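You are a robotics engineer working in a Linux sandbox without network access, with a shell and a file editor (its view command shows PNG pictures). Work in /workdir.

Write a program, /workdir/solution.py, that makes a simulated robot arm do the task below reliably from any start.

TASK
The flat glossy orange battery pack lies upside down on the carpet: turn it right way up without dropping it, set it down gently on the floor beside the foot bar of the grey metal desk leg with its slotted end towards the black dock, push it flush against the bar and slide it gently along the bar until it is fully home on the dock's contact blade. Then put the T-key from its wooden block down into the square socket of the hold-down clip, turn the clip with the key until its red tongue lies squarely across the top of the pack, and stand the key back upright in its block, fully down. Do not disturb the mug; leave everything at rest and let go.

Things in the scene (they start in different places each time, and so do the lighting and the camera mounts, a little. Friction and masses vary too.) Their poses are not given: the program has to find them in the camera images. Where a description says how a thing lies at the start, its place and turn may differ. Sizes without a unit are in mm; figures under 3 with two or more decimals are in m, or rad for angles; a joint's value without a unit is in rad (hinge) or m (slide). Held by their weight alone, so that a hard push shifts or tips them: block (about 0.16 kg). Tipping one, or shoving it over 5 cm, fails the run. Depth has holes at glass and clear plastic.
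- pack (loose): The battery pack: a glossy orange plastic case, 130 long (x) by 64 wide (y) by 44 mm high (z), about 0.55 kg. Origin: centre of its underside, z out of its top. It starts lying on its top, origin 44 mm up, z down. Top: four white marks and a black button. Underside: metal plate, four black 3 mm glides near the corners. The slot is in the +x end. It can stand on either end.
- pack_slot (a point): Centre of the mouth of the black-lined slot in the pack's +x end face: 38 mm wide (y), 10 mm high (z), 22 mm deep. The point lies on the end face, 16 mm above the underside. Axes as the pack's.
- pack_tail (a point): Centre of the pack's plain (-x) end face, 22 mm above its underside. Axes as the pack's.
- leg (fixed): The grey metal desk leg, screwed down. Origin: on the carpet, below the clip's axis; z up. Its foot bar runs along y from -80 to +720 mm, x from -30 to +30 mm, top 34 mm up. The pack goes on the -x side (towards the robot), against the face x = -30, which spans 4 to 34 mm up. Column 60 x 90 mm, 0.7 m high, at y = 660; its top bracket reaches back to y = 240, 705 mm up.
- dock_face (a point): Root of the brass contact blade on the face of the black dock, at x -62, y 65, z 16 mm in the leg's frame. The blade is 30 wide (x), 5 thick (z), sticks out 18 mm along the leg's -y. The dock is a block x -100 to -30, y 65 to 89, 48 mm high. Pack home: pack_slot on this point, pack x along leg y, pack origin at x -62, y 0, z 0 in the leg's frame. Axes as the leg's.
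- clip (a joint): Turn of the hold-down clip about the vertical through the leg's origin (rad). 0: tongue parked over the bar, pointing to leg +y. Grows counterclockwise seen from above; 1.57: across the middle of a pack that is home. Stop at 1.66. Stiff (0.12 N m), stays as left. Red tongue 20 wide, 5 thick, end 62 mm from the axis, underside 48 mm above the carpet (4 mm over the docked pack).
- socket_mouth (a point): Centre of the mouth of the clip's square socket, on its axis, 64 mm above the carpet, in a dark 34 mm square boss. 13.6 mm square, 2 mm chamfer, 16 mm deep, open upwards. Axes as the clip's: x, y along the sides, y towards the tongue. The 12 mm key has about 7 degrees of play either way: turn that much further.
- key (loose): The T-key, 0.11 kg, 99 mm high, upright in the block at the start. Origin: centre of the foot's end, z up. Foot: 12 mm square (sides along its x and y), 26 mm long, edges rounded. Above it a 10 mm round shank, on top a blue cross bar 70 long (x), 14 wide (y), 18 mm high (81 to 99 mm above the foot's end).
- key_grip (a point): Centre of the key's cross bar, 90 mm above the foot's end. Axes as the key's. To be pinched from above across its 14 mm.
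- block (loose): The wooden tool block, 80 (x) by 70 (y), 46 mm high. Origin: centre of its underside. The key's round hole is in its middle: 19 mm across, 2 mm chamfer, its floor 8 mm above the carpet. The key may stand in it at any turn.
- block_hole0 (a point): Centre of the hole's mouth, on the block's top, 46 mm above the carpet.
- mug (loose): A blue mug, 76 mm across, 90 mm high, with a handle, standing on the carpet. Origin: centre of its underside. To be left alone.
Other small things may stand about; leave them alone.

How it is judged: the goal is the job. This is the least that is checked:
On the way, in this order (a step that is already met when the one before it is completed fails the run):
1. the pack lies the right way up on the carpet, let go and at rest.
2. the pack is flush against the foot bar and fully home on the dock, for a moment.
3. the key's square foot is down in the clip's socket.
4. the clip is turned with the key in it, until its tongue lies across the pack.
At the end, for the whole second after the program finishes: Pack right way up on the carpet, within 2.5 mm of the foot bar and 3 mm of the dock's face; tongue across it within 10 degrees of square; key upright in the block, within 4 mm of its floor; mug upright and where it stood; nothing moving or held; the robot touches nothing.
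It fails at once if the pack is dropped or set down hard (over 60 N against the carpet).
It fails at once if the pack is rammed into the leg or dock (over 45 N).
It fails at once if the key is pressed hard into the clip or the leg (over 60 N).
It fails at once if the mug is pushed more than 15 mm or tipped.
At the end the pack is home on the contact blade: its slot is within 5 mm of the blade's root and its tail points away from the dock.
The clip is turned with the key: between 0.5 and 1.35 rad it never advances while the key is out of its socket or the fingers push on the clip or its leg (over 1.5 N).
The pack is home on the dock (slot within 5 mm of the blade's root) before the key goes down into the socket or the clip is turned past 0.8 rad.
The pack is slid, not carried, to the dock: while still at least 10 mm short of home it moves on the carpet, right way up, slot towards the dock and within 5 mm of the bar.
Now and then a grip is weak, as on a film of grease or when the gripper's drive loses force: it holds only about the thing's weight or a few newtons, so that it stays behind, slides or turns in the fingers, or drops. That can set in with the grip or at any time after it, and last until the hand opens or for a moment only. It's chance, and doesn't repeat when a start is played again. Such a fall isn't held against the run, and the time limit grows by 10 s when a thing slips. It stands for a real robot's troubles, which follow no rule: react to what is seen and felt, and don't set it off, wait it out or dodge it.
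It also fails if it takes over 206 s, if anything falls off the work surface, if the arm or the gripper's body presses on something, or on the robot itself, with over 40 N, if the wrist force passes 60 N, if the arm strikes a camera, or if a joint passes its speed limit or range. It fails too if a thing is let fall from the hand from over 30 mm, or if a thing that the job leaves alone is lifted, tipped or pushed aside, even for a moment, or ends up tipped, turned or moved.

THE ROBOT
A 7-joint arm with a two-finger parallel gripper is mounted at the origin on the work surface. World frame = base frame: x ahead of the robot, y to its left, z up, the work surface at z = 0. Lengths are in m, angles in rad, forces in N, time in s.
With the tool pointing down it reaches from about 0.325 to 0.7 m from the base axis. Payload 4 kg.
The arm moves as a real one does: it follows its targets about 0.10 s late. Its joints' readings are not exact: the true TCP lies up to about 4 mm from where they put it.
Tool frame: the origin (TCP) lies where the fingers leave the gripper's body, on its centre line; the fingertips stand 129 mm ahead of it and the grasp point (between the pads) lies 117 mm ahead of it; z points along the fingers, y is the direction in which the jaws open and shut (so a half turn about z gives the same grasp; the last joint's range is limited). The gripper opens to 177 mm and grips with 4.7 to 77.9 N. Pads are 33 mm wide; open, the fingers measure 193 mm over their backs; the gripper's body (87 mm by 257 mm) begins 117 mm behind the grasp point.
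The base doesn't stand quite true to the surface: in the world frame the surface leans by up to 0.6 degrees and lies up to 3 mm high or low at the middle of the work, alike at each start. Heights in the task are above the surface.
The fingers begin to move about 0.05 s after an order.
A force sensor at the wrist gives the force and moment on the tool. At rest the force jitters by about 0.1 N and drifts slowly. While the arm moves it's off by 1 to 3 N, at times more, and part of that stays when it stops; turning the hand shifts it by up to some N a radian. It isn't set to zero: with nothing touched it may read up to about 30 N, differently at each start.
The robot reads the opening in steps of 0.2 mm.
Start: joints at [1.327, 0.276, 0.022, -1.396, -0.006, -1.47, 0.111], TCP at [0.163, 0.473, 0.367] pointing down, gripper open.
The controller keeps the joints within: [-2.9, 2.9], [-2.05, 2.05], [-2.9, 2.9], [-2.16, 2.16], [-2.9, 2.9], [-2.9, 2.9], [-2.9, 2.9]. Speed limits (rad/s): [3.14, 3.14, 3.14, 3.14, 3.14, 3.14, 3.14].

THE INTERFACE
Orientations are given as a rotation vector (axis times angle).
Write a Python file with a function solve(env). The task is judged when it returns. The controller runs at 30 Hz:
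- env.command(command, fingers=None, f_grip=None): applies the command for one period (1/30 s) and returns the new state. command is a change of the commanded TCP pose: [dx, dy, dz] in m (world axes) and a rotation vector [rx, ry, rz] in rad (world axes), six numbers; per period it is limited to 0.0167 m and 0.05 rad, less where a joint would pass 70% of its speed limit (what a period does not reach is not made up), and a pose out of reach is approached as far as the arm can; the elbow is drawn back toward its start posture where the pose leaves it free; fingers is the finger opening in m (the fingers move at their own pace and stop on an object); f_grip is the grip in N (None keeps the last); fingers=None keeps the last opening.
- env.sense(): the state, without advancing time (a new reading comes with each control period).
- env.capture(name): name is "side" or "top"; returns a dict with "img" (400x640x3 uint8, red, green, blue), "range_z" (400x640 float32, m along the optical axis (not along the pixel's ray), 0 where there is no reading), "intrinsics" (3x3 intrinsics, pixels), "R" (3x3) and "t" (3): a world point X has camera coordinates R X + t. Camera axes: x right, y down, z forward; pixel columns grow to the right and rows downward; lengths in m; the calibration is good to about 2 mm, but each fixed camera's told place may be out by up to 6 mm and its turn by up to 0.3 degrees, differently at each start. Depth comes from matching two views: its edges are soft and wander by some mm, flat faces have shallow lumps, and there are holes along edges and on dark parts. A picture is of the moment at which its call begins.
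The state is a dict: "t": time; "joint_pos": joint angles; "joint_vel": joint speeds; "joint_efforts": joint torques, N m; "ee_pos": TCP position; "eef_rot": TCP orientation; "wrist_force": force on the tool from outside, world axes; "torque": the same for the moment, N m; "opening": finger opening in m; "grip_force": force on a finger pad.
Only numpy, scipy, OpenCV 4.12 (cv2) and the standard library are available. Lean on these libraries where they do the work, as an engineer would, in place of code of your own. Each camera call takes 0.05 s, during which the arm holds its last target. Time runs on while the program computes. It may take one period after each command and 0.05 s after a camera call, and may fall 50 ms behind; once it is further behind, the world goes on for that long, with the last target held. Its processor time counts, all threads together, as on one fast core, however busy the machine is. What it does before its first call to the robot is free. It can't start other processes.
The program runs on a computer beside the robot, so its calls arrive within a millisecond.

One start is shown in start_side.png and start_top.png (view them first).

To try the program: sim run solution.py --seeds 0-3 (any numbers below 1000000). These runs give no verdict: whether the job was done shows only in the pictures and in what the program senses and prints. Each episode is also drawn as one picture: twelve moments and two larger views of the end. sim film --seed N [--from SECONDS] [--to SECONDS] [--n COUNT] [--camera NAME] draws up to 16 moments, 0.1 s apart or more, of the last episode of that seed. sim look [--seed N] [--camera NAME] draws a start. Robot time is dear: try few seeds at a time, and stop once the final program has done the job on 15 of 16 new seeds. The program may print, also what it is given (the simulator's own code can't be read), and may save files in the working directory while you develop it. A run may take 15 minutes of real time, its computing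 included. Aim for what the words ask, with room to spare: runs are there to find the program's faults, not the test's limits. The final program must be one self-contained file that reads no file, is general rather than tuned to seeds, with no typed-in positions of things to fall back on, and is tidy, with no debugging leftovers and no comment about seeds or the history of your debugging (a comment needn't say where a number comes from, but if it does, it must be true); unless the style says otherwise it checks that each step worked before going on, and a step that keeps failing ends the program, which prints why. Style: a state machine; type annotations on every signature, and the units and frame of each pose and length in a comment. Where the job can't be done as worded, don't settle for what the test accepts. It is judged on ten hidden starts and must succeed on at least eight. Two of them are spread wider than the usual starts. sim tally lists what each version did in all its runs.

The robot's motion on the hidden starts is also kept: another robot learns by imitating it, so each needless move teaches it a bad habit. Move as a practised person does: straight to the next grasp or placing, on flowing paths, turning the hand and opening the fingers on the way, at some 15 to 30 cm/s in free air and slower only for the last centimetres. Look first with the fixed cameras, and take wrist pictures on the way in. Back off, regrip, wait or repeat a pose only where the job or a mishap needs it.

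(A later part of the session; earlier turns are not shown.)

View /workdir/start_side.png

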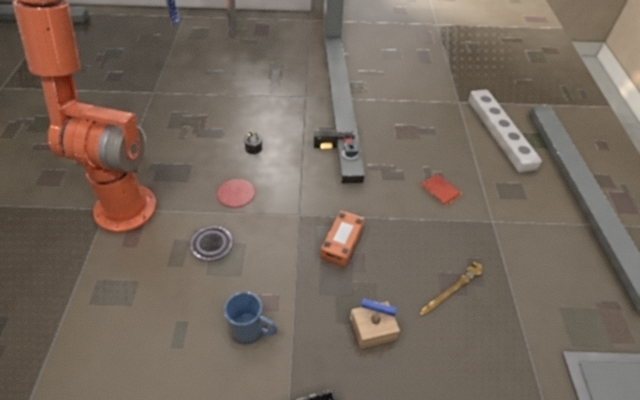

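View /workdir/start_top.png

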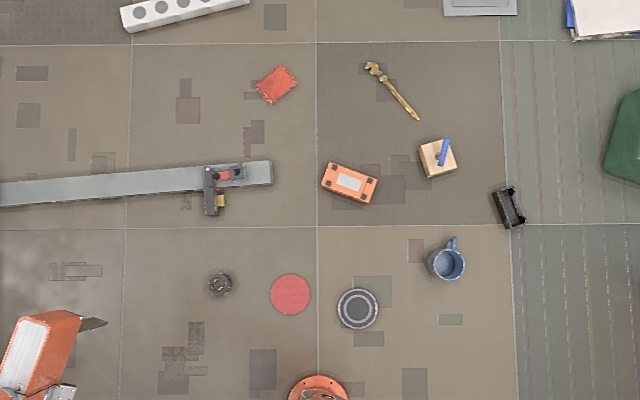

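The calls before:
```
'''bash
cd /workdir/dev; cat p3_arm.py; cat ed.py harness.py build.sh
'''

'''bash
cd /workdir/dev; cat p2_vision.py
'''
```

```text
# --------------------------------------------------------------------------------------- arm

RATE = 30  # control periods per second
FAST, NEAR, CREEP = 0.28, 0.12, 0.022  # m/s: in free air, close to things, feeling for contact
TURN_SPEED = 1.2  # rad/s
FINGER_SPEED = 0.19  # at which the opening changes, m/s


def hand_frame(pose: Array) -> Frame:
    """The world frame, at the grasp point, of a hand pose."""
    cos, sin = np.cos(pose[4]), np.sin(pose[4])
    return Frame(rot_z(pose[3]) @ np.array([[cos, 0, -sin], [0, -1, 0], [-sin, 0, -cos]]), pose[:3].copy())


def hand_pose(hand: Frame, near_yaw: float) -> Array:
    """The hand pose of a world frame at the grasp point, its yaw within half a turn of `near_yaw`."""
    yaw = near_yaw + wrap(heading(hand.rot[:, 1]) + np.pi / 2 - near_yaw)
    return np.r_[hand.pos, yaw, np.arctan2(-hand.rot[2, 0], -hand.rot[2, 2])]


def moved(pose: Array, shift: Array) -> Array:
    """A hand pose shifted by a world vector, m."""
    return pose + np.r_[shift, 0.0, 0.0]


def backed_off(pose: Array, distance: float) -> Array:
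    """A hand pose drawn back along its fingers, m."""
    return moved(pose, -distance * hand_frame(pose).rot[:, 2])


@dataclass
class Stroke:
    """One straight piece of a path."""
    goal: Array  # hand pose
    speed: float  # m/s
    fingers: float | None = None  # opening ordered as the stroke begins, m
    feel: float | None = None  # the path ends where it meets this much resistance, N
    guided: bool = False  # something guides the hand, so its following error is not made up
    seconds: float = 0.0  # the least time it takes


class Arm:
    """Smooth paths, contact sensing and gripping, on top of the controller's increments."""

    LAG = 3  # periods by which the arm follows its target
    GAIN = 0.08  # share of the following error, due to joint friction, made up each period
    BLEND = signal.windows.hann(17) / signal.windows.hann(17).sum()  # rounds the paths' corners

    def __init__(self, env: Any) -> None:
        self.env = env
        self.state = env.sense()
        self.pose = np.zeros(5)  # the hand pose aimed at
        self.pose = self.measured()
        self.trail = deque([self.tcp(self.pose)] * (self.LAG + 1), self.LAG + 1)  # TCP targets, world
        self.forces = deque([self.state["wrist_force"]] * 6, 6)  # latest readings, N, world
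        self.unloaded = self.state["wrist_force"].copy()  # reading at the start, N, world
        self.untouched = self.unloaded  # reading just before the last contact was felt for
        self.fingers: float | None = None  # ordered opening, m
        self.grip: float | None = None  # ordered grip, N
        self.held_width: float | None = None  # opening on the thing held, m

    @staticmethod
    def tcp(pose: Array) -> Frame:
        """The TCP's world frame for a hand pose."""
        return hand_frame(backed_off(pose, GRASP_AHEAD))

    def measured(self) -> Array:
        """The hand pose that the joints report."""
        rot = Rotation.from_rotvec(self.state["eef_rot"]).as_matrix()
        return hand_pose(Frame(rot, self.state["ee_pos"] + GRASP_AHEAD * rot[:, 2]), self.pose[3])

    def contact_force(self) -> Array:
        """The force of the contact last felt for, N, world."""
        return self.state["wrist_force"] - self.untouched

    def step(self, pose: Array, gain: float = GAIN) -> None:
        """Aim at a hand pose for one period."""
        tcp, last, due = self.tcp(pose), self.trail[-1], self.trail[0]
        behind = due.pos - self.state["ee_pos"]
        if np.linalg.norm(behind) > 0.035:
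            self.wait(6)
            raise Mishap("the arm cannot follow its path")
        askew = Rotation.from_matrix(due.rot) * Rotation.from_rotvec(self.state["eef_rot"]).inv()
        turn = Rotation.from_matrix(tcp.rot @ last.rot.T).as_rotvec() + gain * capped(askew.as_rotvec(), 0.008)
        command = np.r_[tcp.pos - last.pos + gain * capped(behind, 0.003), turn]
        self.state = self.env.command(command, fingers=self.fingers, f_grip=self.grip)
        self.pose = pose
        self.trail.append(tcp)
        self.forces.append(self.state["wrist_force"])
        if self.held_width is not None and abs(self.state["opening"] - self.held_width) > 0.004:
            raise Mishap("the grip was lost")

    def rebase(self, pose: Array) -> None:
        """Take a hand pose as the one reached, without ordering any motion."""
        self.pose = pose
        self.trail.extend([self.tcp(pose)] * (self.LAG + 1))

    def wait(self, periods: int) -> None:
        """Leave the target as it is, and take the pose that the hand comes to as the one aimed at."""
        for _ in range(periods):
            self.state = self.env.command(np.zeros(6))
            self.forces.append(self.state["wrist_force"])
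        self.rebase(self.measured())

    def halt(self) -> None:
        """Stop where the hand is, taking back the motion that it still lags behind."""
        here = self.measured()
        self.step(here, gain=0.0)
        self.rebase(here)

    def nudge(self, change: Array) -> None:
        """Change the hand pose for one period while in contact, without making up any error."""
        self.step(self.pose + change, gain=0.0)
        self.rebase(np.r_[self.measured()[:3], self.pose[3:]])

    def move(self, strokes: Sequence[Stroke], tare: bool = True) -> bool:
        """Run through the strokes in one flowing motion; True if it ended on a contact felt for.

        With `tare`, the force is taken as zero where the feeling begins.
        """
        goals = np.array([self.pose] + [stroke.goal for stroke in strokes])
        changes = np.diff(goals, axis=0)
        seconds = np.max([np.linalg.norm(changes[:, :3], axis=1) / [stroke.speed for stroke in strokes],
                          np.linalg.norm(changes[:, 3:], axis=1) / TURN_SPEED,
                          [stroke.seconds for stroke in strokes]], axis=0)
        knots = np.r_[0.0, np.cumsum(seconds * RATE + 1e-6)]
        reach = len(self.BLEND) // 2
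        ticks = np.arange(2 - reach, knots[-1] + reach)
        sharp = np.column_stack([np.interp(ticks, knots, column) for column in goals.T])
        for tick, pose in zip(ticks, ndimage.convolve1d(sharp, self.BLEND, axis=0, mode="nearest")):
            begun = strokes[:max(1, np.searchsorted(knots, tick - self.LAG))]
            stroke = begun[-1]
            self.fingers = next((each.fingers for each in begun[::-1] if each.fingers is not None), self.fingers)
            if stroke.feel is not None and tare:
                tare, self.untouched = False, np.median(self.forces, axis=0)
            self.step(pose, 0.0 if stroke.guided else self.GAIN)
            way = changes[len(begun) - 1, :3]
            if stroke.feel is not None and -self.contact_force() @ way > stroke.feel * np.linalg.norm(way):
                self.halt()
                self.step(self.pose, gain=0.0)
                lasting = min((self.untouched - self.forces[index]) @ way for index in (-2, -1))
                jolt = lasting < 0.5 * stroke.feel * np.linalg.norm(way)  # of the arm itself: go on
                return not jolt or self.move(strokes[len(begun) - 1:], tare=False)
            if self.bumped(in_free_air=stroke.feel is None and not stroke.guided):
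                self.halt()
                raise Mishap("the hand bumped into something")
        return False

    def bumped(self, in_free_air: bool) -> bool:
        """Whether the force is too high, or, where no contact is meant, is rising fast."""
        before, now = (np.linalg.norm(self.forces[index] - self.unloaded) for index in (-4, -1))
        return now > 32.0 or (in_free_air and now > 15.0 and now > before + 9.0)

    def settle(self) -> None:
        """Let the hand catch up with its target."""
        for _ in range(10):
            if np.linalg.norm(self.measured()[:3] - self.pose[:3]) < 0.001:
                return
            self.step(self.pose)

    def unload(self) -> None:
        """Give way to whatever the hand presses on."""
        for _ in range(RATE):
            force = self.state["wrist_force"] - self.unloaded
            if np.linalg.norm(force) < 11.0:
                return
            self.nudge(np.r_[capped(force, 10.0) * 0.00007, 0.0, 0.0])

    def close_on(self, width: float, grip: float) -> None:
        """Grip a thing of the given width (m) with a force (N)."""
        self.fingers, self.grip = 0.0, grip
        openings = deque([np.inf], 3)
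        for _ in range(RATE):
            self.step(self.pose, gain=0.0)
            openings.append(self.state["opening"])
            if self.state["grip_force"] > 0.0 and np.ptp(openings) < 0.0005:
                break
        if abs(self.state["opening"] - width) > 0.002:
            raise Mishap(f"the fingers closed to {self.state['opening'] * 1000:.0f} mm, not {width * 1000:.0f} mm")
        self.held_width = self.state["opening"]
        self.rebase(np.r_[self.measured()[:3], self.pose[3:]])

    def let_go(self, margin: float) -> None:
        """Open the fingers by a margin, m."""
        self.held_width = None
        self.fingers = min(self.state["opening"] + margin, 0.177)
        for _ in range(RATE):
            self.step(self.pose, gain=0.0)
            if self.state["opening"] > self.fingers - margin / 3:
                break
        self.rebase(np.r_[self.measured()[:3], self.pose[3:]])


# ---------------------------------------------------------------------------------- planning

SHOULDER = np.array([0.0, 0.0, 0.234])  # world
UPPER_ARM, FOREARM, WRIST_TO_GRASP = 0.449, 0.375, 0.377  # m

# The gripper's body, the camera on its side and the wrist, padded; m, from the grasp point, tool axes.
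HAND_BODY = np.vstack([box_points((-0.05, -0.135, -0.21), (0.05, 0.135, -0.11), (5, 15, 4)),
                       box_points((-0.095, -0.02, -0.15), (-0.05, 0.02, -0.095), (3, 3, 3)),
                       box_points((-0.08, -0.08, -0.45), (0.08, 0.08, -0.33), (3, 3, 3))])
FINGER = box_points((-PAD_HALF_WIDTH, 0, -0.07), (PAD_HALF_WIDTH, FINGER_THICKNESS, TIP_AHEAD), (4, 2, 6))
KEY_BODY = np.vstack([box_points(-CROSS_BAR_HALF, CROSS_BAR_HALF, (15, 4, 2)),
                      box_points((-0.006, -0.006, -KEY_LENGTH), (0.006, 0.006, 0), (2, 2, 10))])  # key frame
# Tops of the foot bar, the clip, the dock and the blade; m, leg frame.
LEG_BODY = np.vstack([box_points((-0.03, -0.08, 0.034), (0.03, 0.72, 0.034), (16, 200, 1)),
                      box_points((-0.022, -0.022, 0.064), (0.022, 0.062, 0.064), (12, 22, 1)),
                      box_points((-0.1, 0.065, 0.055), (0.03, 0.089, 0.055), (33, 7, 1)),
                      box_points((-0.077, 0.047, 0.019), (-0.047, 0.065, 0.019), (9, 6, 1))])

# Places for the pack's centre, (x, y) in m, leg frame: lying beside the bar, and between turns.
LANE = (-0.087, -0.042)
STOPOVERS = ((-0.092, -0.085), (-0.125, -0.075), (-0.09, -0.17), (0.0, -0.2))


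def reachable(pose: Array) -> bool:
    """Whether a hand pose is well inside the arm's reach and the wrist's ranges, elbow up."""
    hand = hand_frame(pose)
    wrist = hand.pos - WRIST_TO_GRASP * hand.rot[:, 2] - SHOULDER
    span = np.linalg.norm(wrist)
    if not 0.40 < span < 0.79 or np.hypot(*wrist[:2]) < 0.27:
        return False
    pitch = np.arccos(wrist[2] / span) + np.arccos((span**2 + FOREARM**2 - UPPER_ARM**2) / (2 * span * FOREARM))
    forearm = Rotation.from_euler("ZY", [heading(wrist), pitch]).as_matrix()
    roll, bend, spin = Rotation.from_matrix(forearm.T @ hand.rot @ rot_z(np.pi)).as_euler("ZYZ")
    return abs(roll) < 2.3 and 0.35 < bend < 2.6 and abs(spin) < 2.6


def hand_points(opening: float) -> Array:
    """Points on the hand with the fingers at an opening; m, from the grasp point, tool axes."""
    finger = FINGER + [0.0, opening / 2, 0.0]
    return np.vstack([HAND_BODY, finger, finger * [1, -1, 1]])


def easy_yaw(yaw: float, point: Array) -> float:
    """The same heading (rad), counted from the direction in which the arm reaches for a world point."""
    return heading(point) + wrap(yaw - heading(point))


class Terrain:
    """A height map of the things to keep clear of."""

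    CELL = 0.005  # m
    SIZE = 400  # cells along x and y, centred on the robot

    def __init__(self, clutter: Array, berth: float, parts: Array) -> None:
        """From world points (m) on the clutter, which is given a berth (m), and on the job's own parts."""
        self.heights = np.zeros((self.SIZE, self.SIZE))
        np.maximum.at(self.heights, self.cells(clutter), clutter[:, 2])
        self.heights = ndimage.grey_dilation(self.heights, 2 * round(berth / self.CELL) + 1)
        np.maximum.at(self.heights, self.cells(parts), parts[:, 2])
        self.heights = ndimage.grey_closing(self.heights, 3)

    def cells(self, points: Array) -> tuple[Array, Array]:
        """Row and column of each world point, m."""
        index = np.clip(points[:, :2] / self.CELL + self.SIZE / 2, 0, self.SIZE - 1).astype(int)
        return index[:, 0], index[:, 1]

    def clearance(self, pose: Array, body: Array) -> float:
        """Least height (m) above the things of points that move with the hand (tool axes, m)."""
        points = hand_frame(pose).out(body)
        return float(np.min(points[:, 2] - self.heights[self.cells(points)]))

    def route(self, start: Array, end: Array, body: Array) -> list[Stroke]:
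        """The lowest path between two hand poses that keeps the body (tool axes, m) clear."""
        shares = np.linspace(0.0, 1.0, 13)[1:]
        line = start + shares[:, None] * (end - start)
        for rise in (0.0, 0.015, 0.03, 0.05, 0.08, 0.12):
            arch = line + np.outer(rise * np.sin(np.pi * shares) ** 0.7, np.r_[UP, 0, 0])
            if all(self.clearance(pose, body) > 0.012 for pose in arch[:-1]) and all(map(reachable, arch)):
                return [Stroke(pose, FAST) for pose in arch]
        # Hemmed in, or out of reach on the way: straight up, across (with the hand upright if need be), and down.
        for lean, rise in itertools.product((1, 0), (0.05, 0.1, 0.16)):
            first, last = moved(start, rise * UP), moved(end, rise * UP)
            corners = np.array([first, first * [1, 1, 1, 1, lean], last * [1, 1, 1, 1, lean], last])
            poses = np.linspace(corners[:-1], corners[1:], 9).reshape(-1, 5)
            if all(self.clearance(pose, body) > 0.012 and reachable(pose) for pose in poses):
                return [Stroke(pose, 0.2) for pose in (*corners, end)]
        raise NoPath("no clear path")


@dataclass
class Carry:
    """One pick and place: hand poses, finger opening (m) and the thing's pose in the hand."""
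    grasp: Array
    place: Array
    opening: float
    jaw_axis: int  # the thing's axis that lies across the jaws
    grip: Frame


def key_carries(key: Frame, foot: Array) -> Iterator[Carry]:
    """Ways to take a fallen key (world pose) by its cross bar and stand its foot's end on a world point, m.

    Lying flat it is taken by the bar's ends, with the fingertips at the carpet; on edge, across the bar.
    """
    axis = int(abs(key.rot[2, 0]) > 0.5)
    for room, lean, sign in itertools.product((0.026, 0.014), np.radians((40, 30, 55, 20, 65, 10)), (1, -1)):
        yaw = easy_yaw(heading(sign * key.rot[:, 2]), key.pos)
        grasp = np.r_[key.pos, yaw, sign * lean]
        if axis == 0:
            corner = hand_frame(grasp).out([sign * PAD_HALF_WIDTH, 0.0, TIP_AHEAD])  # the fingers' lowest
            grasp = moved(grasp, key.pos - 0.005 * UP - corner)
        grip = hand_frame(grasp).inverse() @ key
        for turn in sorted(np.radians(np.arange(-180, 180, 20)), key=abs):
            place = np.r_[np.zeros(3), easy_yaw(yaw + turn, foot), sign * (lean - np.arccos(key.rot[2, 2]))]
            place = moved(place, foot - (hand_frame(place) @ grip).out(FOOT))
            yield Carry(grasp, place, 2 * CROSS_BAR_HALF[axis] + room, axis, grip)


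def half_height(rot: Array) -> float:
    """Height of the pack's centre above its lowest point (m), for its axes in the world."""
    return float(np.abs(rot[2]) @ PACK_HALF)


def resting(pack: Frame) -> Frame:
    """The world pose in which a nearly level pack rests on the carpet."""
    upward = np.round(pack.rot[2]) @ pack.rot.T
    rot = Rotation.align_vectors(UP, upward)[0].as_matrix() @ pack.rot
    return Frame(rot, np.r_[pack.pos[:2], half_height(rot)])


def carries_left(rot: Array) -> float:
    """Roughly how many more carries a pack with these axes (leg frame) needs to lie beside the bar."""
    if rot[2, 2] < -0.7:
        return 2.6
    if abs(rot[2, 0]) > 0.7:
        return 1.0 + 0.4 * (1 + rot[2, 0] * rot[1, 2])
    return (1.0 if rot[2, 2] > 0.7 else 1.6) + 0.15 * (1 - rot[1, 0])


def pack_carries(pack: Frame, leg: Frame, now: Array) -> Iterator[Carry]:
    """Ways to carry the pack on, with a quarter turn or none; the most useful and shortest first.

    `pack` and `leg` are world poses, `now` is the hand pose.
    """
    tilts = [(0, 0)] + [(sign * tilt, sign * (tilt - 90)) for tilt in (25, 35, 45, 55, 65) for sign in (1, -1)]
    stopovers = [leg.out([*spot, 0.0]) for spot in STOPOVERS] + [pack.pos * [1, 1, 0]]
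    lane = leg.out([*LANE, 0.0])
    options = []
    for axis, sign, tilt, quarter in itertools.product(range(3), (1, -1), np.radians(tilts), range(4)):
        if abs(pack.rot[2, axis]) > 0.5:
            continue
        first = np.r_[pack.pos, easy_yaw(heading(sign * pack.rot[:, axis]) + np.pi / 2, pack.pos), tilt[0]]
        last = np.r_[lane, easy_yaw(heading(leg.rot[:, 0]) + quarter * np.pi / 2, lane), tilt[1]]
        turn = hand_frame(last).rot @ hand_frame(first).rot.T
        rot = turn @ pack.rot
        # The fingertips must stay off the carpet at both ends, and so must the hand's camera side.
        lifts = [max(0.0, 0.03 - half_height(axes)) for axes in (pack.rot, rot)]
        first[:3] += lifts[0] * UP + (lifts[1] * turn[2] if tilt.any() else 0.0)
        lean = np.abs(tilt) + 0.1 * (tilt < 0) + 35 * np.array(lifts)
        travel = np.linalg.norm((backed_off(first, WRIST_TO_GRASP) - backed_off(now, WRIST_TO_GRASP))[:3])
        effort = abs(last[3] - first[3]) + abs(first[3] - now[3]) + 1.5 * travel + 2 * np.sum(lean**2) + (axis == 0)
        local = leg.rot.T @ rot
        if local[2, 2] > 0.7 and local[1, 0] > 0.7:
            options.append((effort, axis, first, last, rot, lane))
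        for rank, spot in enumerate(stopovers):
            options.append((20 * carries_left(local) + effort + 0.5 * rank, axis, first, last, rot, spot))
    for _, axis, first, last, rot, spot in sorted(options, key=lambda option: option[0]):
        grip = hand_frame(first).inverse() @ pack
        place = hand_pose(Frame(rot, spot + half_height(rot) * UP) @ grip.inverse(), last[3])
        for room in (0.036, 0.022, 0.014):
            yield Carry(first, place, 2 * PACK_HALF[axis] + room, axis, grip)


def edit(fn,pairs):
    v=open(fn).read()
    for a,b in pairs:
        assert v.count(a)==1,(v.count(a),a)
        v=v.replace(a,b)
    open(fn,'w').write(v)
def between(fn,a,b,new):
    v=open(fn).read(); i=v.index(a); j=v.index(b,i); open(fn,'w').write(v[:i]+new+v[j:])

# ======== dev harness
import pickle as _pk, time as _tm, traceback as _tb
class _Env:
    def __init__(s,env): s.e=env; s.log=[]; s.shots=[]; s.job=None; s.tag=''; s.hook=None
    def sense(s): return s.e.sense()
    def capture(s,n):
        c=s.e.capture(n); s.shots.append((s.tag,n,c,s.e.sense(),None if n not in s.job.cameras else (s.job.cameras[n].rot.copy(),s.job.cameras[n].pos.copy()))); return c
    def command(s,c,fingers=None,f_grip=None):
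        if s.hook: fingers,f_grip=s.hook(s,fingers,f_grip)
        r=s.e.command(c,fingers=fingers,f_grip=f_grip); s.log.append(dict(r,tag=s.tag,ref=s.job.arm.pose.copy(),meas=s.job.arm.measured())); return r
def _m(x): return (np.asarray(x)*1e3).round(1).tolist()
def solve(env):
    e=_Env(env); j=Job(e); e.job=j; e.hook=globals().get('_HOOK'); line=[]
    def wrapm(name):
        f=getattr(j,name)
        def g():
            e.tag=name; line.append(f'| {name}@{j.arm.state["t"]:.1f}'); return f()
        setattr(j,name,g)
    for s in State:
        if s is not State.DONE: wrapm(s.name.lower())
    rc=j.recentre
    def rec(x): line.append(f'rc{_m(x[:2])}'); rc(x)
    j.recentre=rec
    G=globals()
    def spy(name,fmt):
        f=G[name]
        def g(*a):
            r=f(*a); line.append(fmt(a,r)); return r
        G[name]=g
    def hp(a,r):
        d=a[2].inverse()@r; return f'held{_m(r.pos-a[2].pos)},{np.degrees(Rotation.from_matrix(d.rot).magnitude()):.1f}d'
    spy('find_held_pack',hp)
    spy('find_held_key',lambda a,r:'nokey' if r is None else f'key{_m(a[1].into(r.pos))},{np.degrees((a[1].inverse()@r).rot[0,2]):.1f}d')
    spy('find_clip_angle',lambda a,r:f'clip={None if r is None else round(np.degrees(r),1)}')
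    spy('refine_pack',lambda a,r:'' if e.tag not in('grasp_key','show_key') else 'nopack' if r is None else f'pack{_m((j.leg.into(r.pos)-PACK_HOME)[:2])},{np.degrees(heading(j.leg.rot.T@r.rot[:,0]))-90:.1f}d')
    sk=j.seat_key
    def seat(m,d):
        r=sk(m,d); line.append(f'seat{_m(j.foot()-m)} F{j.arm.contact_force().round(1).tolist()}'); return r
    j.seat_key=seat
    pk=j.press_key
    def press():
        a=j.foot(); f=j.arm.contact_force(); pk(); line.append(f'press(z{a[2]*1e3:.1f} F{f.round(1).tolist()} d{_m(j.foot()-a)})')
    j.press_key=press
    tc=j.turn_clip
    def turn():
        n=len(e.log); r=tc(); L=e.log[n:]; tz=np.array([l['torque'][2] for l in L]); y=np.degrees([l['meas'][3] for l in L]); i=np.argmax(tz<tz[:4].mean()-.08)
        line.append(f'free{y[i]-y[0]:.1f} tzmin{tz.min()-tz[0]:.2f} Fmax{max(np.linalg.norm(l["wrist_force"]-j.arm.untouched) for l in L):.0f}'); return r
    j.turn_clip=turn
    pc=j.plan_carry
    def plan():
        c=pc(); line.append(f'plan{np.degrees(np.r_[c.grasp[3:],c.place[3:]]).round().astype(int).tolist()}{_m(j.leg.into(c.place[:3])[:2])}'); return c
    j.plan_carry=plan
    try:
        j.run(); line.append('| DONE')
        if globals().get('_AFTER'): _AFTER(j,line)
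    except Failure as f: print('Given up:',f)
    except Exception: print(_tb.format_exc()[-900:])
    finally:
        k=int(abs(e.shots[0][2]['t'][0])*1e7)
        print(f'id {k}',' '.join(x for x in line if x).replace(', ',','))
        _pk.dump((e.log,e.shots),open(f'/workdir/data/r{k}.pkl','wb'))
cd /workdir/dev; cat p1_head.py p2_vision.py p3_arm.py p4_job.py > ../solution.py; cat ../solution.py harness.py > run.py
```

```text
# ------------------------------------------------------------------------------------ vision

class View:
    """One picture, with the world point (m) and the colour of each pixel."""

    def __init__(self, shot: dict[str, Array], camera: Frame) -> None:
        self.camera = camera  # pose of the camera in the world
        self.lens = shot["intrinsics"]
        self.depth = cv2.medianBlur(shot["range_z"], 3)
        self.red = shot["img"][..., 0].astype(np.float32)
        lab = cv2.cvtColor(shot["img"], cv2.COLOR_RGB2Lab).astype(np.float32)
        self.redness = lab[..., 1] - 128
        self.blueness = 128 - lab[..., 2]
        rows, columns = np.indices(self.depth.shape, np.float32)
        scaled = cv2.merge([columns * self.depth, rows * self.depth, self.depth])
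        self.points = cv2.transform(scaled, np.c_[camera.rot @ np.linalg.inv(self.lens), camera.pos])
        self.height = np.where(self.depth > 0, self.points[..., 2], 0)

    def pixels(self, points: Array) -> Array:
        """Where world points (m) appear, as (column, row)."""
        scaled = self.camera.into(points) @ self.lens.T
        return scaled[..., :2] / scaled[..., 2:]

    def sample(self, image: Array, points: Array) -> Array:
        """The image's values where world points (m) appear."""
        return ndimage.map_coordinates(image, np.moveaxis(self.pixels(points), -1, 0)[::-1], order=1)

    def hidden(self, points: Array) -> Array:
        """Which world points (m) lie well behind something else."""
        return self.sample(self.depth, points) < self.camera.into(points)[..., 2] - 0.03

    def on_level(self, mask: Array, height: float) -> Array:
        """World points (m) where the rays of the masked pixels meet a height above the carpet."""
        rows, columns = np.nonzero(mask)
        rays = np.c_[columns, rows, np.ones(len(rows))] @ (self.camera.rot @ np.linalg.inv(self.lens)).T
        return self.camera.pos + rays * (height - self.camera.pos[2]) / rays[:, 2:]

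    def near_robot(self) -> Array:
        """Mask of the pixels that show the work area, without the robot's foot."""
        radius = cv2.magnitude(self.points[..., 0].copy(), self.points[..., 1].copy())
        return (radius > 0.2) & (radius < 0.9) & (self.depth > 0)


def levelled_camera(shot: dict[str, Array]) -> Frame:
    """The camera's world pose, corrected so that the carpet it sees lies at z = 0."""
    camera = Frame(shot["R"], shot["t"]).inverse()
    view = View(shot, camera)
    points = view.points[view.near_robot() & (np.abs(view.height) < 0.025)][::20].astype(float)
    middle = points.mean(axis=0) * [1, 1, 0]
    basis = points - middle
    basis[:, 2] = 1.0
    floor = np.ones(len(points), bool)
    for band in (0.010, 0.005, 0.005):
        plane = np.linalg.lstsq(basis[floor], points[floor, 2], rcond=None)[0]
        floor = np.abs(basis @ plane - points[:, 2]) < band
    level = Rotation.from_rotvec([-plane[1], plane[0], 0.0]).as_matrix()
    return Frame(level, middle - level @ (middle + plane[2] * UP)) @ camera


def blobs(mask: Array, least: int) -> Iterator[Array]:
    """Masks of the connected regions with at least so many pixels, the largest first."""
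    _, labels, stats, _ = cv2.connectedComponentsWithStats(mask.astype(np.uint8))
    for label in 1 + np.argsort(-stats[1:, cv2.CC_STAT_AREA]):
        if stats[label, cv2.CC_STAT_AREA] >= least:
            yield labels == label


def grown(mask: Array, size: int) -> Array:
    """The mask dilated with a square of so many pixels."""
    return cv2.dilate(mask.astype(np.uint8), np.ones((size, size), np.uint8)) > 0


def rectangle(points: Array) -> tuple[Frame, Array]:
    """World pose (x along the long side) and sides (m) of the rectangle around level points."""
    centre, sides, angle = cv2.minAreaRect(points[:, :2].astype(np.float32))
    yaw = np.radians(angle) + (np.pi / 2 if sides[1] > sides[0] else 0.0)
    return Frame(rot_z(yaw), np.r_[centre, points[0, 2]]), np.sort(sides)[::-1]


def fit_outline(view: View, colour: Array, corners: Array, place: Callable[[Array], Frame],
                searches: Sequence[float], usable: Callable[[Array], Array]) -> Array | None:
    """Fit the outline of a box (corners in its own frame, m) to the edges where a colour falls off.

    `place` gives the box's world pose for a change (m, m, rad); the best change is returned, or
    None if too little of the outline shows. Each pass searches so many pixels either way.
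    `usable` picks, from outline points in the box's frame, those that nothing covers.
    """
    change = np.zeros(3)
    for search in searches:
        pose = place(change)
        hull = cv2.convexHull(view.pixels(pose.out(corners)).astype(np.float32), returnPoints=False)[:, 0]
        outline, normals = [], []
        for start, end in zip(corners[hull], corners[np.roll(hull, -1)]):
            along = np.diff(view.pixels(pose.out([start, end])), axis=0)[0]
            length = np.linalg.norm(along)
            for share in np.linspace(0.0, 1.0, int(length / 1.5) + 2)[1:-1]:
                outline.append(start + share * (end - start))
                normals.append([along[1] / length, -along[0] / length])
        outline, normals = np.array(outline), np.array(normals)
        pixels = view.pixels(pose.out(outline))
        steps = np.arange(-search, search + 0.1, 0.25)
        probes = pixels[:, None] + normals[:, None] * steps[:, None]
        profiles = ndimage.map_coordinates(colour, np.moveaxis(probes, -1, 0)[::-1], order=1)
        fall = -ndimage.gaussian_filter1d(profiles, 3.0, order=1, mode="nearest") * 4
        edges = pixels + normals * steps[fall.argmax(axis=1), None]
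        strength = fall.max(axis=1)
        good = usable(outline) & (strength > max(1.0, 0.25 * np.percentile(strength, 80)))
        if good.mean() < 0.25:
            return None

        def misfit(trial: Array) -> Array:
            apart = view.pixels(place(trial).out(outline[good])) - edges[good]
            return np.r_[np.sum(apart * normals[good], axis=1), trial * [20, 20, 1]]

        change = least_squares(misfit, change, loss="soft_l1", f_scale=0.4, x_scale=[1, 1, 20],
                               xtol=1e-3, ftol=1e-3, max_nfev=12).x
    return change


def refine_pack(view: View, pack: Frame) -> Frame | None:
    """The world pose of a resting pack that is within about 15 mm of the given one."""
    def in_sight(outline: Array) -> Array:
        return ~view.hidden(pack.out(outline)) & ~view.hidden(pack.out(middle + 1.2 * (outline - middle)))

    case = box_points(GLIDE * UP - PACK_HALF, PACK_HALF, (2, 2, 2))
    lid = case[np.argsort(pack.out(case)[:, 2])[4:]]  # corners of the upper face, the brightest
    middle = lid.mean(axis=0)
    change = fit_outline(view, view.red + 4 * view.redness, lid, pack.slid, (8, 2.5), in_sight)
    if change is None:
        return None
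    pack = pack.slid(change)
    inside = pack.out(middle + 0.7 * (box_points(lid.min(axis=0), lid.max(axis=0), (7, 7, 7)) - middle))
    level = np.abs(view.sample(view.height, inside) - inside[:, 2]) < 0.008
    return pack if level.mean() > max(0.25, 0.75 * np.mean(~view.hidden(inside))) else None


def mark_evidence(view: View, pack: Frame) -> float:
    """How well the metal plate, the button, the seam and the slot show where a world pose puts them."""
    def dark_line(patch: Array, rows: int) -> float:
        shades = view.sample(view.red, patch).reshape(rows, -1).mean(axis=1)
        return max(min(shades[:row].max(), shades[row:].max()) - shades[row] for row in range(4, rows - 4))

    evidence = 0.0
    towards = pack.into(view.camera.pos)
    towards /= np.linalg.norm(towards)
    plate = pack.out(box_points((-0.02, -0.008, -0.02), (0.02, 0.008, -0.02), (5, 3, 1)))
    if -towards[2] > 0.25 and not view.hidden(plate).any():
        evidence += 1.0 if np.median(view.sample(view.redness, plate)) < 9 else -1.0
    button = pack.out(BUTTON + box_points((-0.004, -0.003, 0), (0.004, 0.003, 0), (5, 3, 1)))
    if towards[2] > 0.25 and not view.hidden(button).any():
        beside = view.sample(view.red, button + 0.016 * pack.rot[:, 1]).mean()
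        evidence += 0.7 if view.sample(view.red, button).min() < 0.75 * beside else -0.7
    level = 0.021 * np.sign(towards[2])
    seam = pack.out(box_points((SEAM - 0.009, -0.012, level), (SEAM + 0.01, 0.012, level), (15, 9, 1)))
    if abs(towards[2]) > 0.9 and not view.hidden(seam).any():
        evidence += np.clip((dark_line(seam, 15) - 4) / 15, -0.3, 0.6)
    slot = pack.out(SLOT + box_points((-0.013, -0.012, 0), (0.015, 0.012, 0), (15, 7, 1))[:, ::-1])
    if towards[0] > 0.2 and not view.hidden(slot).any():
        evidence += np.clip((dark_line(slot, 15) - 3) / 8, -0.3, 1.0)
    return evidence


def turned_by_marks(box: Frame, sightings: Sequence[tuple[View, Frame | None]], expected: Array) -> Frame:
    """Of the four world poses in which the pack fills this box, the one that its marks show.

    Where the marks leave it open, the one nearest the expected axes (world) is taken.
    """
    def score(signs: tuple[int, int, int]) -> float:
        marks = sum(mark_evidence(view, Frame(seen.rot * signs, seen.pos)) for view, seen in sightings if seen)
        return marks + 0.05 * np.sum(box.rot * signs * expected)

    return Frame(box.rot * max(((1, 1, 1), (1, -1, -1), (-1, 1, -1), (-1, -1, 1)), key=score), box.pos)


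def find_pack(top: View, side: View, expected: Array) -> Frame | None:
    """The world pose of the pack, on whichever face it rests; `expected` are its likeliest axes."""
    orange = (top.redness > 11) & (top.height > 0.02) & (top.height < 0.145) & top.near_robot()
    for blob in blobs(cv2.morphologyEx(orange.astype(np.uint8), cv2.MORPH_CLOSE, np.ones((3, 3))), 200):
        height = np.percentile(top.height[blob], 65)
        upright = int(np.argmin(np.abs(2 * PACK_HALF - height)))
        lid, sides = rectangle(top.on_level(blob & (top.height > height - 0.012), height))
        long, short = np.delete(np.arange(3), upright)
        if np.abs(sides - 2 * PACK_HALF[[long, short]]).max() > 0.02:
            continue
        rot = np.zeros((3, 3))
        rot[:, [long, short, upright]] = lid.rot
        rot[:, short] *= np.linalg.det(rot)
        centre = lid.pos - PACK_HALF[upright] * UP
        if abs(centre[2] - PACK_HALF[upright]) < 0.007:
            centre[2] = PACK_HALF[upright]
        box = refine_pack(top, Frame(rot, centre))
        if box is not None:
            return turned_by_marks(box, [(top, box), (side, refine_pack(side, box))], expected)
    return None


def find_held_pack(top: View, hand: Frame, expected: Frame, jaw_axis: int) -> Frame:
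    """The world pose of the held pack, which may have slid or turned between the pads.

    `hand` is the world pose of the grasp point; `jaw_axis` is the pack's axis across the jaws.
    """
    smooth = cv2.morphologyEx(top.depth, cv2.MORPH_GRADIENT, np.ones((3, 3))) < 0.011  # not at a soft edge
    points = top.points[smooth & ~grown(top.red < 90, 5) & (top.redness > 11) & (top.height > 0.02) & (top.height < 0.25)]
    local = hand.into(points)
    between = (np.abs(local[:, 1]) < 0.7 * PACK_HALF[jaw_axis]) & (np.linalg.norm(local, axis=1) < 0.115)
    points = points[between & (local[:, 2] > 0.02 - GRASP_AHEAD)]
    if len(points) < 40:
        return expected
    points = points[::1 + len(points) // 150]
    half = np.delete(PACK_HALF, jaw_axis)

    def misfit(change: Array) -> Array:
        pose = expected.pivoted(change, jaw_axis)
        flat, camera = (np.delete(pose.into(world), jaw_axis, axis=-1) for world in (points, top.camera.pos))
        off_near_faces = np.abs((flat * np.sign(camera) - half).max(axis=1))
        outside = (np.abs(flat) - half).max(axis=1)
        return np.r_[np.maximum(off_near_faces, outside), 0.4 * change[:2], 0.006 * change[2]] / 0.003

    def fit(angle: float) -> Any:
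        return least_squares(misfit, [0.0, 0.0, angle], loss="soft_l1", x_scale=[1, 1, 20], ftol=1e-3, max_nfev=15)

    def badness(result: Any) -> float:
        core = expected.pivoted(result.x, jaw_axis).out(PACK_BODY * np.insert([0.8, 0.8], jaw_axis, 0.4))
        seen_through = top.sample(top.depth, core) > top.camera.into(core)[:, 2] + 0.01
        return result.cost / len(points) + 10 * seen_through.mean()

    best = fit(0.0)
    if np.abs(best.x / [0.016, 0.016, 0.2]).max() > 1 or badness(best) > 0.5:
        best = min([best, *map(fit, (-1.5, -1.0, -0.5, 0.5, 1.0, 1.5))], key=badness)
    span = np.ptp(points @ np.cross(hand.rot[:, 1], UP))
    turned = abs(best.x[2]) * span > 0.009  # more than the depth's lumps would account for
    return expected.pivoted(best.x * [1, 1, turned], jaw_axis)


def find_leg(top: View) -> Frame | None:
    """The world pose of the desk leg: a long straight bar with the clip's boss on it."""
    raised = (top.height > 0.02) & (top.height < 0.08)
    pack = grown((top.redness > 11) & raised & (top.blueness < -15), 5)
    for blob in blobs(raised & ~pack, 2000):
        points = top.on_level(blob & (top.height < 0.04), 0.034)[:, :2]
        on_bar = np.ones(len(points), bool)
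        for _ in range(3):
            line = cv2.fitLine(points[on_bar].astype(np.float32), cv2.DIST_L2, 0, 1e-4, 1e-4)[:, 0].astype(float)
            along, middle = line[:2], line[2:]
            across = np.array([along[1], -along[0]])
            on_bar = np.abs((points - middle) @ across) < 0.038
        boss = top.on_level(blob & (top.height > 0.058), SOCKET_MOUTH)[:, :2]
        boss = boss[np.abs((boss - middle) @ across) < 0.025]
        if len(boss) < 40 or np.ptp(points[on_bar] @ along) < 0.3:
            continue
        origin = middle + along * np.median((boss - middle) @ along)
        leg = Frame(rot_z(heading(middle - origin) - np.pi / 2), np.r_[origin, 0.0])
        return centred_on_socket(top, leg)
    return None


def centred_on_socket(top: View, leg: Frame) -> Frame:
    """The leg's world pose, moved towards where the boss shows darkest, at the socket."""
    shifts = box_points((-0.004, -0.006, 0), (0.004, 0.006, 0), (17, 25, 1))
    mouth = box_points((-0.007, -0.007, SOCKET_MOUTH - 0.001), (0.007, 0.007, SOCKET_MOUTH - 0.001), (8, 8, 1))
    shade = top.sample(top.red, leg.out(shifts[:, None] + mouth)).mean(axis=1)
    return Frame(leg.rot, leg.out(shifts[shade.argmin()] * [0.5, 1, 0]))


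def find_clip_angle(top: View, leg: Frame) -> float | None:
    """The clip's turn, rad: the direction in which its red tongue lies, leg frame."""
    angles = np.radians(np.arange(-30.0, 120.0, 0.5))
    tongue = box_points((-0.009, 0.021, TONGUE_TOP - 0.001), (0.009, 0.045, TONGUE_TOP - 0.001), (10, 8, 1))
    turned = tongue @ Rotation.from_euler("z", -angles[:, None]).as_matrix()
    red = top.sample(top.redness + 0.7 * np.minimum(top.blueness, 0), leg.out(turned)).mean(axis=1)
    return float(np.average(angles, weights=red > 0.85 * red.max())) if red.max() > 6 else None


def key_lying_flat(top: View, bar: Frame) -> Frame:
    """The world pose of a key whose level cross bar lies along x of the given world frame.

    The shank shows as a bright, raised line on one side; it slopes down if the bar lies on something.
    """
    relief = top.red - 3 * np.abs(top.redness) + 3000 * top.height
    lines = box_points((-0.015, 0.003, -0.075), (0.015, 0.003, -0.025), (3, 1, 11))
    poses = []
    for back in (bar.rot[:, 1], -bar.rot[:, 1]):
        under_foot = top.sample(top.height, bar.pos - 0.075 * back + np.outer([-0.018, 0.018], bar.rot[:, 0])).min()
        sine = np.clip((bar.pos[2] - under_foot - 0.007) / 0.085, -0.7, 0.7) * (bar.pos[2] > 0.018)
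        shank = back * np.sqrt(1 - sine**2) + sine * UP
        across = np.cross(UP, back)
        poses.append(Frame(np.c_[across, np.cross(shank, across), shank], bar.pos))

    def ridge(pose: Frame) -> float:
        left, middle, right = top.sample(relief, pose.out(lines)).reshape(3, 11)
        return float(np.median(middle - np.maximum(left, right)))

    return max(poses, key=ridge)


def key_on_edge(top: View, upper_end: Array) -> Frame:
    """The world pose of a key that rests on its foot and one end of its cross bar, from the other end (world, m)."""
    slope = np.arctan2(CROSS_BAR_HALF[0] - 0.006, KEY_LENGTH - CROSS_BAR_HALF[2])
    centre_height = CROSS_BAR_HALF[0] * np.cos(slope) + CROSS_BAR_HALF[2] * np.sin(slope)
    shank = box_points((0.005, -0.003, -0.075), (0.005, 0.003, -0.03), (1, 3, 10))
    poses = []
    for yaw in np.radians(np.arange(0, 360, 2)):
        rot = rot_z(yaw) @ Rotation.from_euler("y", -np.pi / 2 + slope).as_matrix()
        poses.append(Frame(rot, np.r_[(upper_end - CROSS_BAR_HALF[0] * rot[:, 0])[:2], centre_height]))
    return max(poses, key=lambda pose: np.minimum(top.sample(top.height, pose.out(shank)), 0.035).mean())


def find_key(top: View) -> Frame | None:
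    """The world pose of the key, standing or lying, from its blue cross bar."""
    blue = (top.blueness > 14) & (top.redness > -0.1 * top.blueness) & (top.height < 0.17) & top.near_robot()
    for blob in blobs(blue, 40):
        height = np.percentile(top.height[blob], 85)
        lid, sides = rectangle(top.on_level(blob, height))
        if 0.055 < height < 0.08 and sides[0] < 0.055 and sides[1] < 0.03:
            return key_on_edge(top, top.points[blob & (top.height > height - 0.008)].mean(axis=0))
        if not (0.055 < sides[0] < 0.085 and sides[1] < 0.03):
            continue
        face = box_points(-CROSS_BAR_HALF * [1, 1, 0], CROSS_BAR_HALF * [1, 1, 0], (2, 2, 1))
        change = fit_outline(top, top.blueness, face, lid.slid, (3, 2), lambda outline: np.True_)
        lid = lid if change is None else lid.slid(change)
        if height > 0.085:
            return Frame(lid.rot, lid.pos - CROSS_BAR_HALF[2] * UP)
        return key_lying_flat(top, Frame(lid.rot, lid.pos - CROSS_BAR_HALF[1] * UP))
    return None


def find_block(top: View, near: Array) -> Array | None:
    """The middle of the block's top (world, m), looked for within 6 cm of a world point."""
    close = np.hypot(top.points[..., 0] - near[0], top.points[..., 1] - near[1]) < 0.115
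    wood = close & (np.abs(top.height - HOLE_MOUTH) < 0.009) & (top.blueness < -8) & (top.redness < 14)
    for blob in blobs(cv2.morphologyEx(wood.astype(np.uint8), cv2.MORPH_CLOSE, np.ones((9, 9))), 400):
        lid, sides = rectangle(top.on_level(blob, HOLE_MOUTH))
        if np.abs(sides - [0.08, 0.07]).max() < 0.012:
            return lid.pos
    return None


def key_stands_at(side: View, key: Frame) -> bool:
    """Whether the blue cross bar shows about where a world pose of the key puts it."""
    local = key.into(side.points[side.blueness > 12])
    return np.sum(np.all(np.abs(local) < CROSS_BAR_HALF + 0.012, axis=1)) > 60


def find_clutter(top: View, leg: Frame, pack: Frame, key: Frame) -> Array:
    """World points (m) on whatever stands or lies on the carpet besides these three (world poses)."""
    height = cv2.medianBlur(top.height, 5)
    coloured = np.hypot(top.redness, np.maximum(top.blueness, 0)) > 14
    points = top.points[((height > 0.006) | coloured) & (top.height < 0.2) & top.near_robot()]
    points[:, 2] = np.maximum(points[:, 2], 0.006)
    x, y, _ = leg.into(points).T
    on_leg = ((np.abs(x) < 0.045) & (y > -0.095)) | ((np.abs(x + 0.06) < 0.055) & (np.abs(y - 0.068) < 0.038))
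    on_pack = np.all(np.abs(pack.into(points)) < PACK_HALF + 0.014, axis=1)
    on_key = (np.linalg.norm((points - key.pos)[:, :2], axis=1) < 0.055) & (points[:, 2] > HOLE_MOUTH + 0.006)
    points[on_key, 2] = HOLE_MOUTH
    return points[~on_leg & ~on_pack]


def find_held_key(side: View, expected: Frame) -> Frame | None:
    """The world pose of the pinched key, from the lower corners of its dark cross bar beside the pads."""
    step, window = 0.0005, 14  # m; steps
    front, lower = CROSS_BAR_HALF[1] * np.sign(expected.into(side.camera.pos)[1]), -CROSS_BAR_HALF[2]
    dark_blue = 2 * side.blueness - side.red
    corners = []
    for sign in (-1, 1):
        grid = box_points((sign * 0.016, front, lower + 0.028), (sign * 0.056, front, lower - 0.028), (81, 1, 113))
        patch = ndimage.uniform_filter(side.sample(dark_blue, expected.out(grid)).reshape(81, 113), window)
        inside, beyond, below = patch[:-window, :-window], patch[window:, :-window], patch[:-window, window:]
        contrast = np.sqrt(np.maximum(inside - beyond, 0) * np.maximum(inside - below, 0))[window:]
        if contrast.max() < 8:
            return None
        out, down = np.add(np.unravel_index(contrast.argmax(), contrast.shape), (window - 1) / 2) * step
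        corners.append([sign * (0.016 + window * step + out), 0.028 - down])
    (left, left_rise), (right, right_rise) = corners
    if not 0.055 < right - left < 0.078:
        return None
    lean = np.arctan2(left_rise - right_rise, right - left)
    rise = (left_rise + right_rise) / 2 - 0.004  # blur eats into the dark bar's edge
    lean, rise = lean * (abs(lean) > 0.07), rise * (abs(rise) > 0.006)  # less than that is noise
    return expected.pivoted(np.array([(left + right) / 2 + CROSS_BAR_HALF[2] * np.sin(lean), rise, lean]), 1)
```

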